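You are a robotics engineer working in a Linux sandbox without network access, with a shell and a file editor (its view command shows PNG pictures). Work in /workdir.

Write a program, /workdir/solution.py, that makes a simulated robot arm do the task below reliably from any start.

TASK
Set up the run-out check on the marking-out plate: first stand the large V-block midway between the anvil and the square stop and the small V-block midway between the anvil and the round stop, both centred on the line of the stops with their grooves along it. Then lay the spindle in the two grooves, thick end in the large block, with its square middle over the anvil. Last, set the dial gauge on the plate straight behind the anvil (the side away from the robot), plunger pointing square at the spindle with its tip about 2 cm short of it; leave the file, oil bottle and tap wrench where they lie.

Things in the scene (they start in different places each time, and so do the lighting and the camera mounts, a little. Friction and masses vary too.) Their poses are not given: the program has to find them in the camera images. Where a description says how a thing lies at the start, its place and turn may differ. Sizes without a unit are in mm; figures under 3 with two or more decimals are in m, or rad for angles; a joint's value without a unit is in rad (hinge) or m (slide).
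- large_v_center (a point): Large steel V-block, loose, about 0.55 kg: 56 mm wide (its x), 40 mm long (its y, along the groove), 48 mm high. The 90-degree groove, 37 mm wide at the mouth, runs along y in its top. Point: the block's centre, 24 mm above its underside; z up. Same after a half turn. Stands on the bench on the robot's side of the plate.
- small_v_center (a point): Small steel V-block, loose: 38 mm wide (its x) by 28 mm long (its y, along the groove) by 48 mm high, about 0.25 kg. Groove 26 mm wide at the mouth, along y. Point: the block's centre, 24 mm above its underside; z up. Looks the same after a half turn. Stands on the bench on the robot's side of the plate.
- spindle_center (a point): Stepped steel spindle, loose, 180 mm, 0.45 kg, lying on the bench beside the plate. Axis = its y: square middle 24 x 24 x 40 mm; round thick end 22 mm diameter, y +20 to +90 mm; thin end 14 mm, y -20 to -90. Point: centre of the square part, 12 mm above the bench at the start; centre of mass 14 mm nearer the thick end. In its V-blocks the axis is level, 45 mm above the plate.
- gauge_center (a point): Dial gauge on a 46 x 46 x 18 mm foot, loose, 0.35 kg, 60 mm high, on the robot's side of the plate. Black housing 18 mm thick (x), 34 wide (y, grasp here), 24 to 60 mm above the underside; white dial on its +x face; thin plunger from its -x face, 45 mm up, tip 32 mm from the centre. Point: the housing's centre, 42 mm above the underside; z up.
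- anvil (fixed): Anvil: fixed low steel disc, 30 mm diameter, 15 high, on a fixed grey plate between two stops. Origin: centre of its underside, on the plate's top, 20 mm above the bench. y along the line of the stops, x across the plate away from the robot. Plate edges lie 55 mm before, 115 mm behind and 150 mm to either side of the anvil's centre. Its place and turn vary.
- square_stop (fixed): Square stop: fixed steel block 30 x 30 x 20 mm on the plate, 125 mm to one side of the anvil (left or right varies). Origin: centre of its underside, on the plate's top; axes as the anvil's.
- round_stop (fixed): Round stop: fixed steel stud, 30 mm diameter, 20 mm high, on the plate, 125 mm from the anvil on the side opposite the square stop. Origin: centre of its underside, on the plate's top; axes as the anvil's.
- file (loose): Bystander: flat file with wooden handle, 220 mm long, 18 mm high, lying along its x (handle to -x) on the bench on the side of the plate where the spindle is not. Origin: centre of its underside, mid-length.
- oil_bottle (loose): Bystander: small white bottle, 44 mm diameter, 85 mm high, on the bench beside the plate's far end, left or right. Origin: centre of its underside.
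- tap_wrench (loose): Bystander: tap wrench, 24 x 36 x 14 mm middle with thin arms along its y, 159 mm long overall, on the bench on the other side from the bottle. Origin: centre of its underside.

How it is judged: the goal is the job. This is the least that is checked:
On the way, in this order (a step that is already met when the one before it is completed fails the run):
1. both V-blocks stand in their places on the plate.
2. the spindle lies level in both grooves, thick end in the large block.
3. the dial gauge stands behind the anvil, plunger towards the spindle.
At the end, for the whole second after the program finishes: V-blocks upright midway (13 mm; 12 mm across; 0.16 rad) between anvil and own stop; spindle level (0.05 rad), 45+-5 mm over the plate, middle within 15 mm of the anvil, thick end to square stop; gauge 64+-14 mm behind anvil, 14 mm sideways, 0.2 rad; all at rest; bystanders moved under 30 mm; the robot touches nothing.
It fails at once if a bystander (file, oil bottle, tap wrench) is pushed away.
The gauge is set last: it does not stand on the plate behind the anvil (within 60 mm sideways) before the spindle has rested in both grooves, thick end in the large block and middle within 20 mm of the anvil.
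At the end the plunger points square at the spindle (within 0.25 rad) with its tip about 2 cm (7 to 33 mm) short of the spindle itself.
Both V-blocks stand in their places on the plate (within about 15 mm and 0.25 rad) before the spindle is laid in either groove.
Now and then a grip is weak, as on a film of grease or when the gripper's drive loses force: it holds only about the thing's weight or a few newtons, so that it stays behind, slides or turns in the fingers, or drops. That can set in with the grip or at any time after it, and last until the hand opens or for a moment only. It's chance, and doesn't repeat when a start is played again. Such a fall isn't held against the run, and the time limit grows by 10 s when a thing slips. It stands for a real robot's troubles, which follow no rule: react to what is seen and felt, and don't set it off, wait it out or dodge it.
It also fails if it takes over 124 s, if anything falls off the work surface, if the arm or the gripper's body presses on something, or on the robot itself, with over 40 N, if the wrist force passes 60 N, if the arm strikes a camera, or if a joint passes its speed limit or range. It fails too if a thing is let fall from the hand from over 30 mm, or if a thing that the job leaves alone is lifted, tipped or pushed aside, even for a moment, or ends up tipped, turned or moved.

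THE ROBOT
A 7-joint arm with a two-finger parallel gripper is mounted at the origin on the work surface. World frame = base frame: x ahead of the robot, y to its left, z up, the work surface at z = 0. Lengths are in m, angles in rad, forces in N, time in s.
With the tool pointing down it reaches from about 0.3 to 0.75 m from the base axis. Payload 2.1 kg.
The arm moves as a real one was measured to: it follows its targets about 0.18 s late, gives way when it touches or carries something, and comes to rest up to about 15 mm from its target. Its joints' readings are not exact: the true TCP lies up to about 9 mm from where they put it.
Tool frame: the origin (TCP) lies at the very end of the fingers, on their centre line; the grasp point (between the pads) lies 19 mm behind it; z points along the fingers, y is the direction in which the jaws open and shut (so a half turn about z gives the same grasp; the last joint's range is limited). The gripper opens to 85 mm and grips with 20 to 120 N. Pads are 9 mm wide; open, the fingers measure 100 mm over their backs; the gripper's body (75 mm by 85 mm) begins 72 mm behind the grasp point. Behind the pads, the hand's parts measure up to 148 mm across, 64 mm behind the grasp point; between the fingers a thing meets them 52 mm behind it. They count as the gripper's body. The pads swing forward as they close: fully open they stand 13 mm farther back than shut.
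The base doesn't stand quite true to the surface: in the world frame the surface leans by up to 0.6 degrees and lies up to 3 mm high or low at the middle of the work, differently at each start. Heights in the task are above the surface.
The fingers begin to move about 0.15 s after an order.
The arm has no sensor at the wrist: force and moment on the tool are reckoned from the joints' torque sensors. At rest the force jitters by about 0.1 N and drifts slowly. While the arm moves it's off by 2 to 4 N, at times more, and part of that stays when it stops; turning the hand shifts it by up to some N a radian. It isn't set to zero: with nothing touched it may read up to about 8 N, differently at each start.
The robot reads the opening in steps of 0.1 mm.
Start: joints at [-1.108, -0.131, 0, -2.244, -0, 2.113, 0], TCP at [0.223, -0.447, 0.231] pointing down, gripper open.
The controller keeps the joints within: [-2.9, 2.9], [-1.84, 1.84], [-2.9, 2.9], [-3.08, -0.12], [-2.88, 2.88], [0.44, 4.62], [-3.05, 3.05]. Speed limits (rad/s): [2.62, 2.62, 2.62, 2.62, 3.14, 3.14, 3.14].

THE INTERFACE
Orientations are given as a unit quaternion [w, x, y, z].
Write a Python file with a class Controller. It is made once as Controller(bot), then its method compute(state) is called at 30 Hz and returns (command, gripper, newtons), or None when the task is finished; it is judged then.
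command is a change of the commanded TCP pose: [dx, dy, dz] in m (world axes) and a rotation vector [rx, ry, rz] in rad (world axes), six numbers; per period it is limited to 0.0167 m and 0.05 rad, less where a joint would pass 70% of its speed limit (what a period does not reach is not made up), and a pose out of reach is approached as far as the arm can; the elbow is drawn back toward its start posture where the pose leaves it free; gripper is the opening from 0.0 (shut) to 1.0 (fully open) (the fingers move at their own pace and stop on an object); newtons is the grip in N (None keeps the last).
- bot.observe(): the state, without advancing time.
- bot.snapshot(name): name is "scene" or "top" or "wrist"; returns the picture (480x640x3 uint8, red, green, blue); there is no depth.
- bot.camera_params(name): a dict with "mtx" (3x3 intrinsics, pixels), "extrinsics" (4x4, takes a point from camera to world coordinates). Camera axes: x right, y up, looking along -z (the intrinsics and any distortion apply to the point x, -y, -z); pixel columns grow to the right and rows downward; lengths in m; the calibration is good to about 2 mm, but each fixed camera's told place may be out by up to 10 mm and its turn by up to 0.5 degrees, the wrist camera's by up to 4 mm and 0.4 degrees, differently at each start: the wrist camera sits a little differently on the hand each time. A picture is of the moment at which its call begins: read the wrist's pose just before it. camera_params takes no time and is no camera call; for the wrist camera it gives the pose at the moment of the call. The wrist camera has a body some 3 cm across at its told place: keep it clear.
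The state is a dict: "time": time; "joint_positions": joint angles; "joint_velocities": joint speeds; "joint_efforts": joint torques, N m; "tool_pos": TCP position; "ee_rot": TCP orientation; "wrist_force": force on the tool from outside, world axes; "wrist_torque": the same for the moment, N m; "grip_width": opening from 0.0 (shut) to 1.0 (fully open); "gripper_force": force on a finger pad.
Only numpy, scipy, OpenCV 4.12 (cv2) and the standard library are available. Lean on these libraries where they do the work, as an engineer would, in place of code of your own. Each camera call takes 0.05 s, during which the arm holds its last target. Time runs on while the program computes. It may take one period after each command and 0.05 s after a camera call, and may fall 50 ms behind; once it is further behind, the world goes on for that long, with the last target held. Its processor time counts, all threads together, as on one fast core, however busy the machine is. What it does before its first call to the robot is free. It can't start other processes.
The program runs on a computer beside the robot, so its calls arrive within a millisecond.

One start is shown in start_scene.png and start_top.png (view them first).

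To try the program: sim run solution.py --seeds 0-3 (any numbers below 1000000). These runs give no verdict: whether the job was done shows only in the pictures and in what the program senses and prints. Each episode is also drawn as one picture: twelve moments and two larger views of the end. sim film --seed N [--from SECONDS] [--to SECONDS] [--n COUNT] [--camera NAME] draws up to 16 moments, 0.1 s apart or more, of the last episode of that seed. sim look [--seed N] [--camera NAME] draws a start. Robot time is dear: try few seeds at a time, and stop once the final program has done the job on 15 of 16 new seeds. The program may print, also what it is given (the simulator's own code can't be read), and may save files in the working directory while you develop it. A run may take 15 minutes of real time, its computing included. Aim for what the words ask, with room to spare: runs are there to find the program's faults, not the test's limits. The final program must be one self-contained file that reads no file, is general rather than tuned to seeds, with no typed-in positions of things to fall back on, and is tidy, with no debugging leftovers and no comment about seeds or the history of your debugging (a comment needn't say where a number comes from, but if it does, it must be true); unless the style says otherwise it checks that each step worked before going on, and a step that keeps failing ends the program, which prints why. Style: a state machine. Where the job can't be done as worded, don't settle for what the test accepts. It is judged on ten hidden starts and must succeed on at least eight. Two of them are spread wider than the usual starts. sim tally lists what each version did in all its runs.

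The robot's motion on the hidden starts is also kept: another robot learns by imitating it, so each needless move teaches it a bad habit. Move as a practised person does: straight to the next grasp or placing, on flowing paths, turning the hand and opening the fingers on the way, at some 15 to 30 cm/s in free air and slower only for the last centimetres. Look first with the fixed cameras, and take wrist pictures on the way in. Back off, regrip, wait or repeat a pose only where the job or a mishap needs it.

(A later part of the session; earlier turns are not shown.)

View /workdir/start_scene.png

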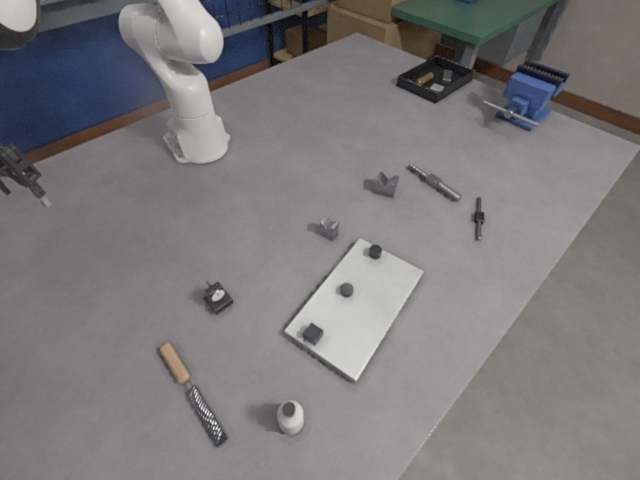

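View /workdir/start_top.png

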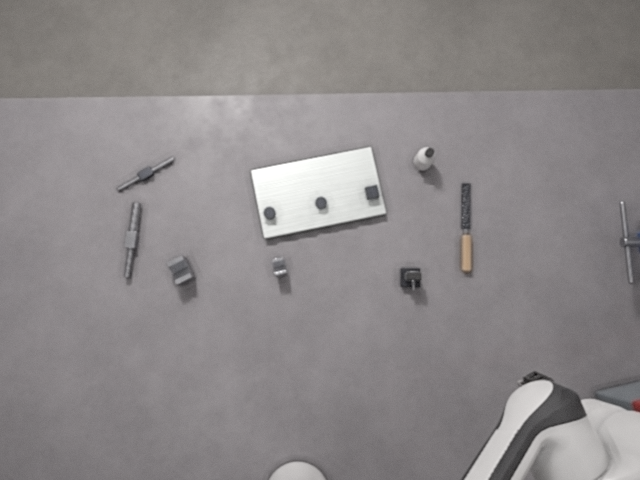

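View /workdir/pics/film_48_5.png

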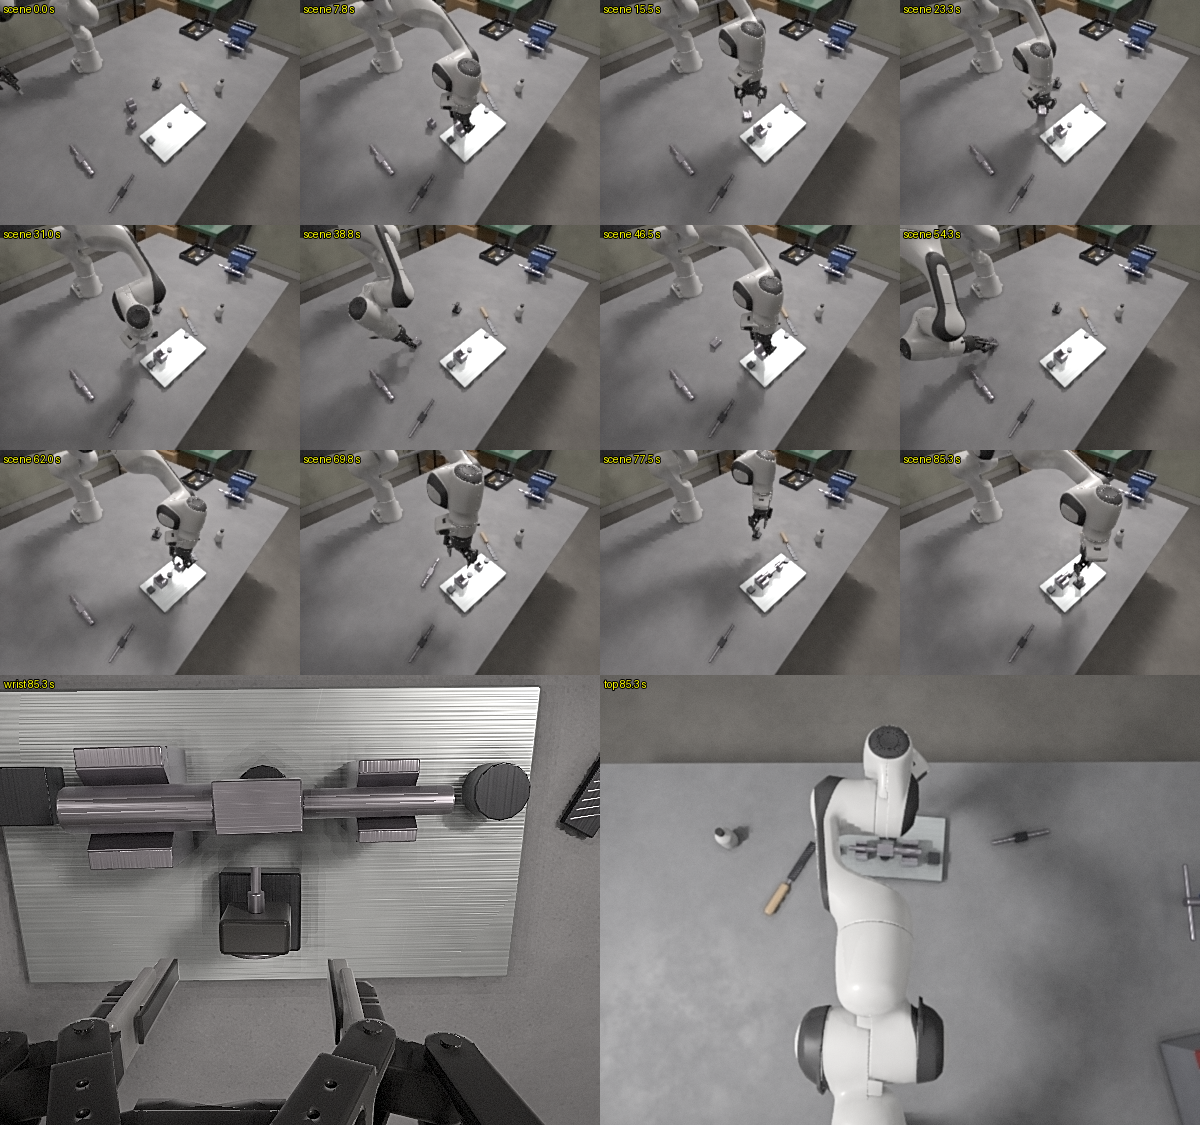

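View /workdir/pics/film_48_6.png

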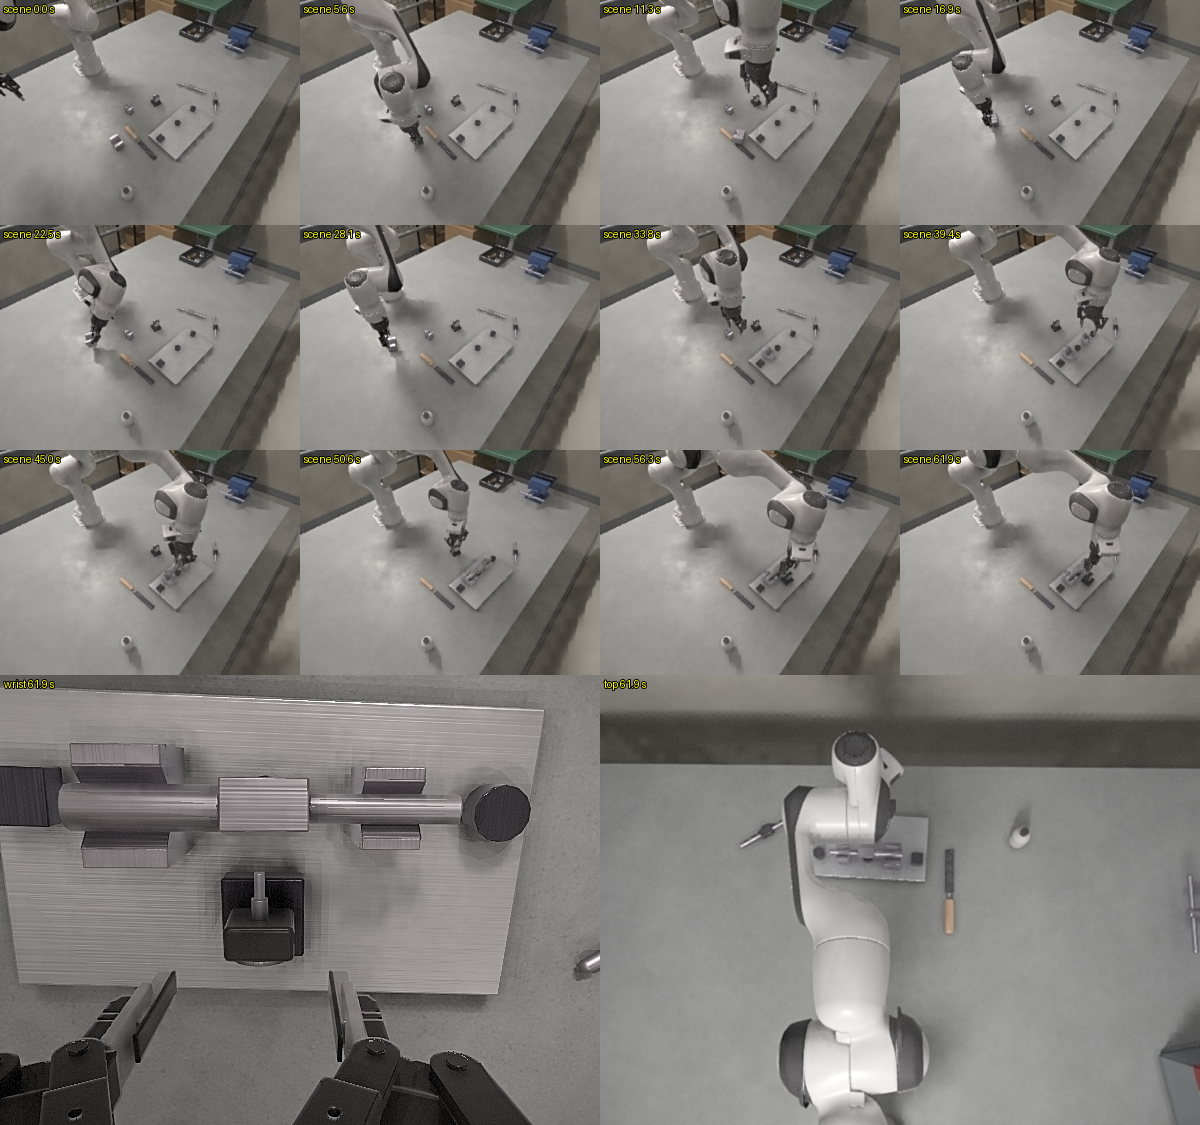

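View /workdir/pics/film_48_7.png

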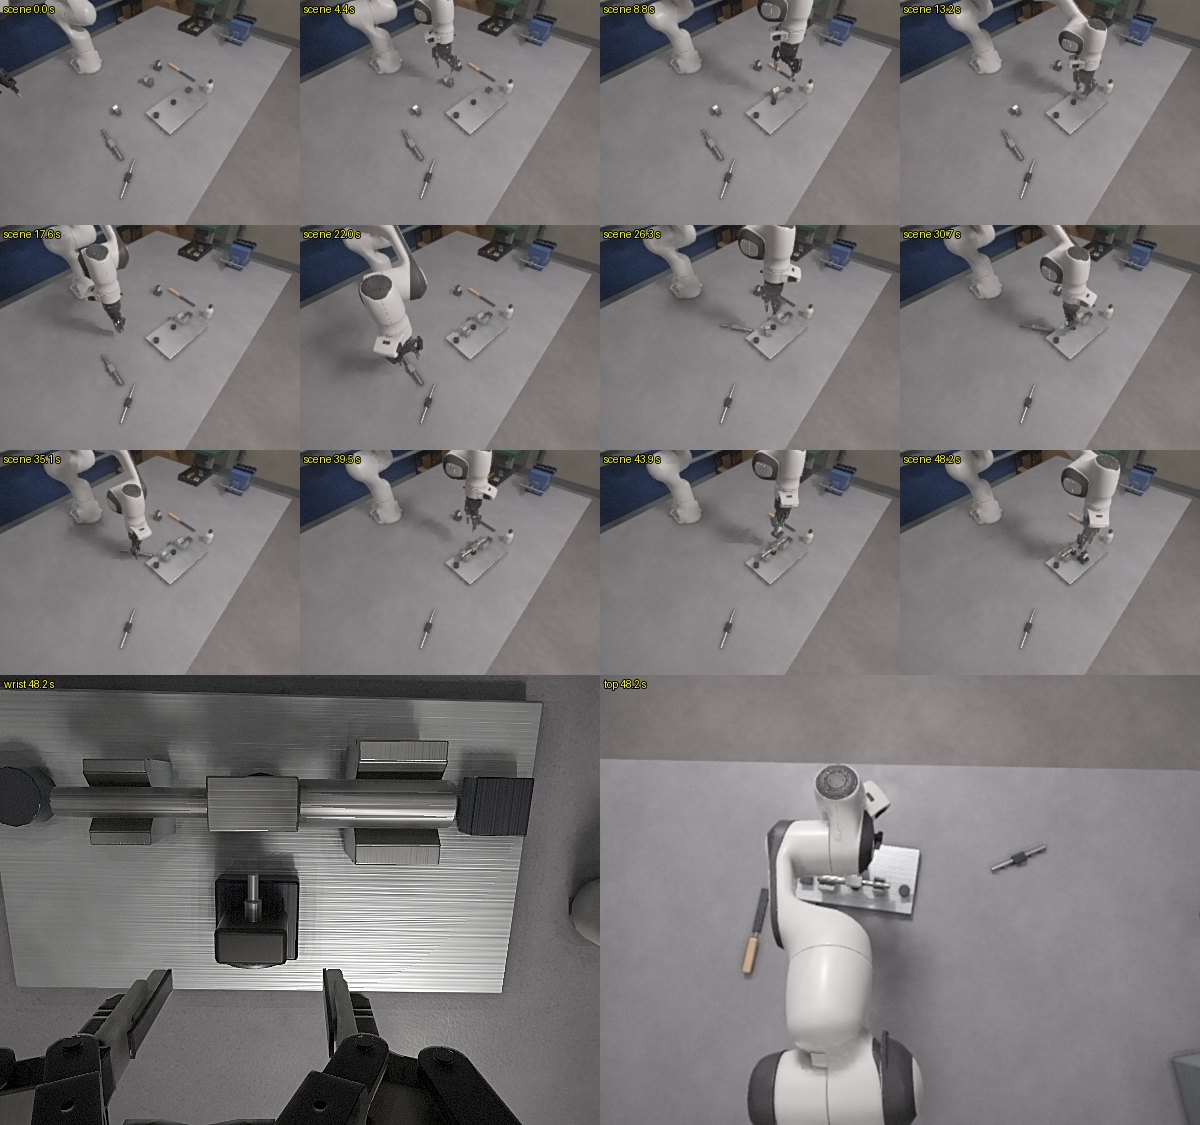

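```bash
cd /workdir; python3 show.py 5 n 12 56 | grep -v load; python3 show.py 5 p 13 44; cat t10.py
```

View /workdir/m.png

```text
13.68 hunt 16 S 0.75 [567.3 -55.2  14. ] yaw -2.194 up 1.57 tool [649.  -21.1 160.6] 
13.68 hunt 16 S 0.75 [567.3 -55.2  14. ] yaw -2.194 up 1.57 tool [649.  -21.1 160.6] 
14.38 part 17 S 0.78 [566.7 -55.9  12. ] yaw -2.194 up 1.57 tool [648.9 -21.1 160.1] 
14.76 part 18 S 0.79 [566.5 -56.   11.3] yaw -2.193 up 1.57 tool [648.8 -21.2 155.9] 
15.14 part 19 S 0.71 [567.1 -54.7  11.5] yaw -2.188 up 1.57 tool [619.6 -34.2 131.7] 
15.53 part 20 S 0.48 [569.7 -58.1  13.4] yaw -2.163 up 1.57 tool [581.7 -49.3 101. ] 
15.91 part 21 S 0.53 [572.8 -53.5  14.1] yaw -2.193 up 1.57 tool [567.5 -55.5  65.1] 
19.66 part 26 S 0.76 [548.9 -60.9  11.4] yaw -2.343 up 1.57 tool [552.7 -63.8  10.1] 
20.18 part 27 S 0.78 [549.3 -61.2  12.4] yaw -2.327 up 1.57 tool [552.2 -63.3  29.8] 
20.56 part 28 S 0.79 [548.8 -63.1   8.3] yaw -2.334 up 1.57 tool [554.7 -65.4  88.4] 
20.91 part 29 S 0.69 [551.9 -62.3   8.8] yaw -2.343 up 1.57 tool [551.4 -62.   91.8] 
21.29 part 30 S 0.44 [556.3 -70.5   8.9] yaw -2.380 up 1.57 tool [547.2 -60.8  84.5] 
21.64 part 31 S 0.51 [555.6 -68.4   9.7] yaw -2.359 up 1.57 tool [549.9 -60.9  46.8] 
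26.36 part 36 S 0.79 [546.5 -57.8   9.1] yaw -2.297 up 1.58 tool [555.8 -65.1  22.3] 
26.71 part 37 S 0.79 [546.4 -57.9   8.9] yaw -2.298 up 1.57 tool [556.9 -65.3  27.5] 
27.09 part 38 S 0.72 [546.3 -59.2   7.2] yaw -2.305 up 1.57 tool [557.7 -66.7  78.2] 
27.44 part 39 S 0.73 [548.4 -59.3  10.2] yaw -2.282 up 1.57 tool [554.6 -65.4  94.7] 
27.82 part 40 S 0.52 [553.7 -60.5  13. ] yaw -2.308 up 1.57 tool [548.8 -59.4  89.3] 
28.18 part 41 S 0.53 [556.4 -59.8  16.3] yaw -2.291 up 1.57 tool [547.3 -56.1  71. ] 
31.81 part 45 S 0.66 [545.5 -55.2  13.7] yaw -2.465 up 1.59 tool [549.3 -58.8  11.2] 
32.36 part 46 S 0.78 [545.5 -54.9  12.5] yaw -2.436 up 1.57 tool [549.  -57.9  36.1] 
32.71 part 47 S 0.77 [545.  -56.7   8.1] yaw -2.446 up 1.57 tool [550.5 -61.7  88.4] 
33.06 part 48 S 0.69 [547.8 -57.    7.2] yaw -2.447 up 1.57 tool [546.9 -57.   91.4] 
33.44 part 49 S 0.49 [555.6 -62.6   9. ] yaw -2.446 up 1.57 tool [543.8 -53.5  79.5] 
33.79 part 50 S 0.40 [551.5 -63.1   7.3] yaw -2.466 up 1.57 tool [545.9 -56.   39.5] 
38.54 part 55 S 0.35 [ 461.  -182.3   16.5] yaw 3.107 up 1.57 tool [ 457.7 -185.6   19.3] 
40.16 hunt 56 S 0.55 [ 466.7 -176.6   25. ] yaw 1.752 up 3.14 tool [ 456.1 -185.2  159.3] 
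40.16 hunt 56 S 0.55 [ 466.7 -176.6   25. ] yaw 1.752 up 3.14 tool [ 456.1 -185.2  159.3] 
41.98 part 57 L 0.74 [682.  -95.7  44.5] yaw 3.058 up 0.00 tool [ 457.5 -185.6  271.4] 
41.98 hunt 57 S 0.60 [ 458.1 -182.4   14.6] yaw -3.048 up 1.57 tool [ 457.5 -185.6  271.4] 
41.98 hunt 57 S 0.60 [ 458.1 -182.4   14.6] yaw -3.048 up 1.57 tool [ 457.5 -185.6  271.4] 
43.77 part 58 L 0.69 [685.2 -92.4  43.8] yaw 3.059 up 0.00 tool [ 595.7 -132.2  171.5] 
44.12 part 59 L 0.83 [684.9 -91.6  44.1] yaw 3.070 up 0.00 tool [ 655.9 -104.4  130.1] 
44.48 part 60 L 0.84 [684.6 -91.4  44.5] yaw 3.061 up 0.00 tool [683.  -91.2 105.6] 
44.83 part 61 L 0.81 [684.3 -90.5  44.3] yaw 3.063 up 0.00 tool [684.6 -91.8  73. ] 
46.17 plate 62 p2 0.59 [691.7 -24.8  21.3] yaw -0.076 up 0.00 tool [684.4 -91.8  60.1] 
47.33 part 63 L 0.80 [684.4 -89.2  44.4] yaw 3.069 up 0.04 tool [685.1 -88.9  36.3] 
48.44 part 64 S 0.58 [ 463.  -173.4   16. ] yaw -3.021 up 1.57 tool [ 549.9 -149.6   94.7] 
48.79 part 65 S 0.59 [ 462.4 -172.6   14.3] yaw -3.032 up 1.57 tool [ 490.8 -172.4   95.5] 
49.14 part 66 S 0.65 [ 463.5 -170.4   14.4] yaw -3.006 up 1.57 tool [ 465.  -178.5   77.2] 
49.49 part 67 S 0.69 [ 462.6 -169.7   14.6] yaw -3.011 up 1.57 tool [ 464.8 -178.8   35.7] 
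54.71 part 74 S 0.77 [ 374.6 -253.    20.4] yaw -3.057 up 0.01 tool [ 374.2 -244.6   15.3] 
55.33 part 75 S 0.75 [ 374.  -253.9   19.1] yaw -3.053 up 0.00 tool [ 372.9 -246.2   50.6] 
55.71 part 76 S 0.82 [ 373.9 -255.1   19.2] yaw -3.062 up 0.00 tool [ 372.  -251.9   91.9] 
import pickle,sys,time
exec(''.join(open(f).read() for f in('p1_vision.py','p2_survey.py','p3_arm.py','p4_task.py')))
np.set_printoptions(precision=1,suppress=True,linewidth=200)
NM=dict(L=0,S=1,P=2,G=3);o=[]
for fn in sys.argv[1:]:
  log,pics,notes=pickle.load(open(f'data/{fn}.pkl','rb'));B=Bench();P={p[0]:p for p in pics[:3]};B.read_survey(View(*P['top'][1:3]),View(*P['scene'][1:3]));done=set()
  B.note=lambda k,v,sh,w,sc:print('   %.2f'%sc,w[:3,3]*1e3,'lean %.2f'%np.arccos(min(1,w[2,2])),end='')
  for t,k,i,nm,w,sc,tool,an,lead in notes:
    if k in('part','load'): B.parts[NM[nm]].where=w
    if k!='hunt' or (i,nm) in done: continue
    done.add((i,nm));B.anvil=an;t0=time.time();part=B.parts[NM[nm]];print(fn,i,nm,end='')
    v,st=View(*pics[i][1:3],**SEARCHING),View(*pics[i][1:3],**STRONG_EDGES)
    for h in sum(hand_outline(pics[i][3]['grip_width']*.085),[]): v.cover(apply(tool,h),2);st.cover(apply(tool,h),2)
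    for q in B.parts:
        if q is not part: st.cover(q.corners(),3)
    sp=B.stray_spots(st);B.find_fallen(v,sp,part,0);t1=time.time()-t0
    C=Controller(None);C.bench=B;C.part=part;C.arm=Arm(pics[i][3]);t0=time.time()
    try: C.make_plan();print(' plan pen %.0f w %.0f tilt %.2f'%(C.plan.penalty,C.plan.width*1e3,norm(to_vector(C.take_pose())[3:5])),C.put_pose()[:3,3]*1e3,end='')
    except GiveUp as e: print(e,end='')
    print(' t %.1f %.2f'%(t1,time.time()-t0))
    im=cv2.convertScaleAbs(pics[i][1][...,::-1],alpha=1.2)
    for q in v.samples(part.shape,part.where)[1]: cv2.circle(im,tuple((q+.5).astype(int).tolist()),1,(0,0,255),-1)
    for q in v.project(sp): cv2.circle(im,tuple(q.astype(int).tolist()),4,(0,255,0),1)
    cv2.putText(im,f'{fn} {i}',(5,25),0,.9,(0,255,255),2);o.append(im)
o=o[:16]
while len(o)%4:o.append(o[0]*0)
cv2.imwrite('m.png',cv2.resize(np.vstack([np.hstack(o[i:i+4]) for i in range(0,len(o),4)]),None,fx=.78,fy=.78,interpolation=cv2.INTER_AREA))
```

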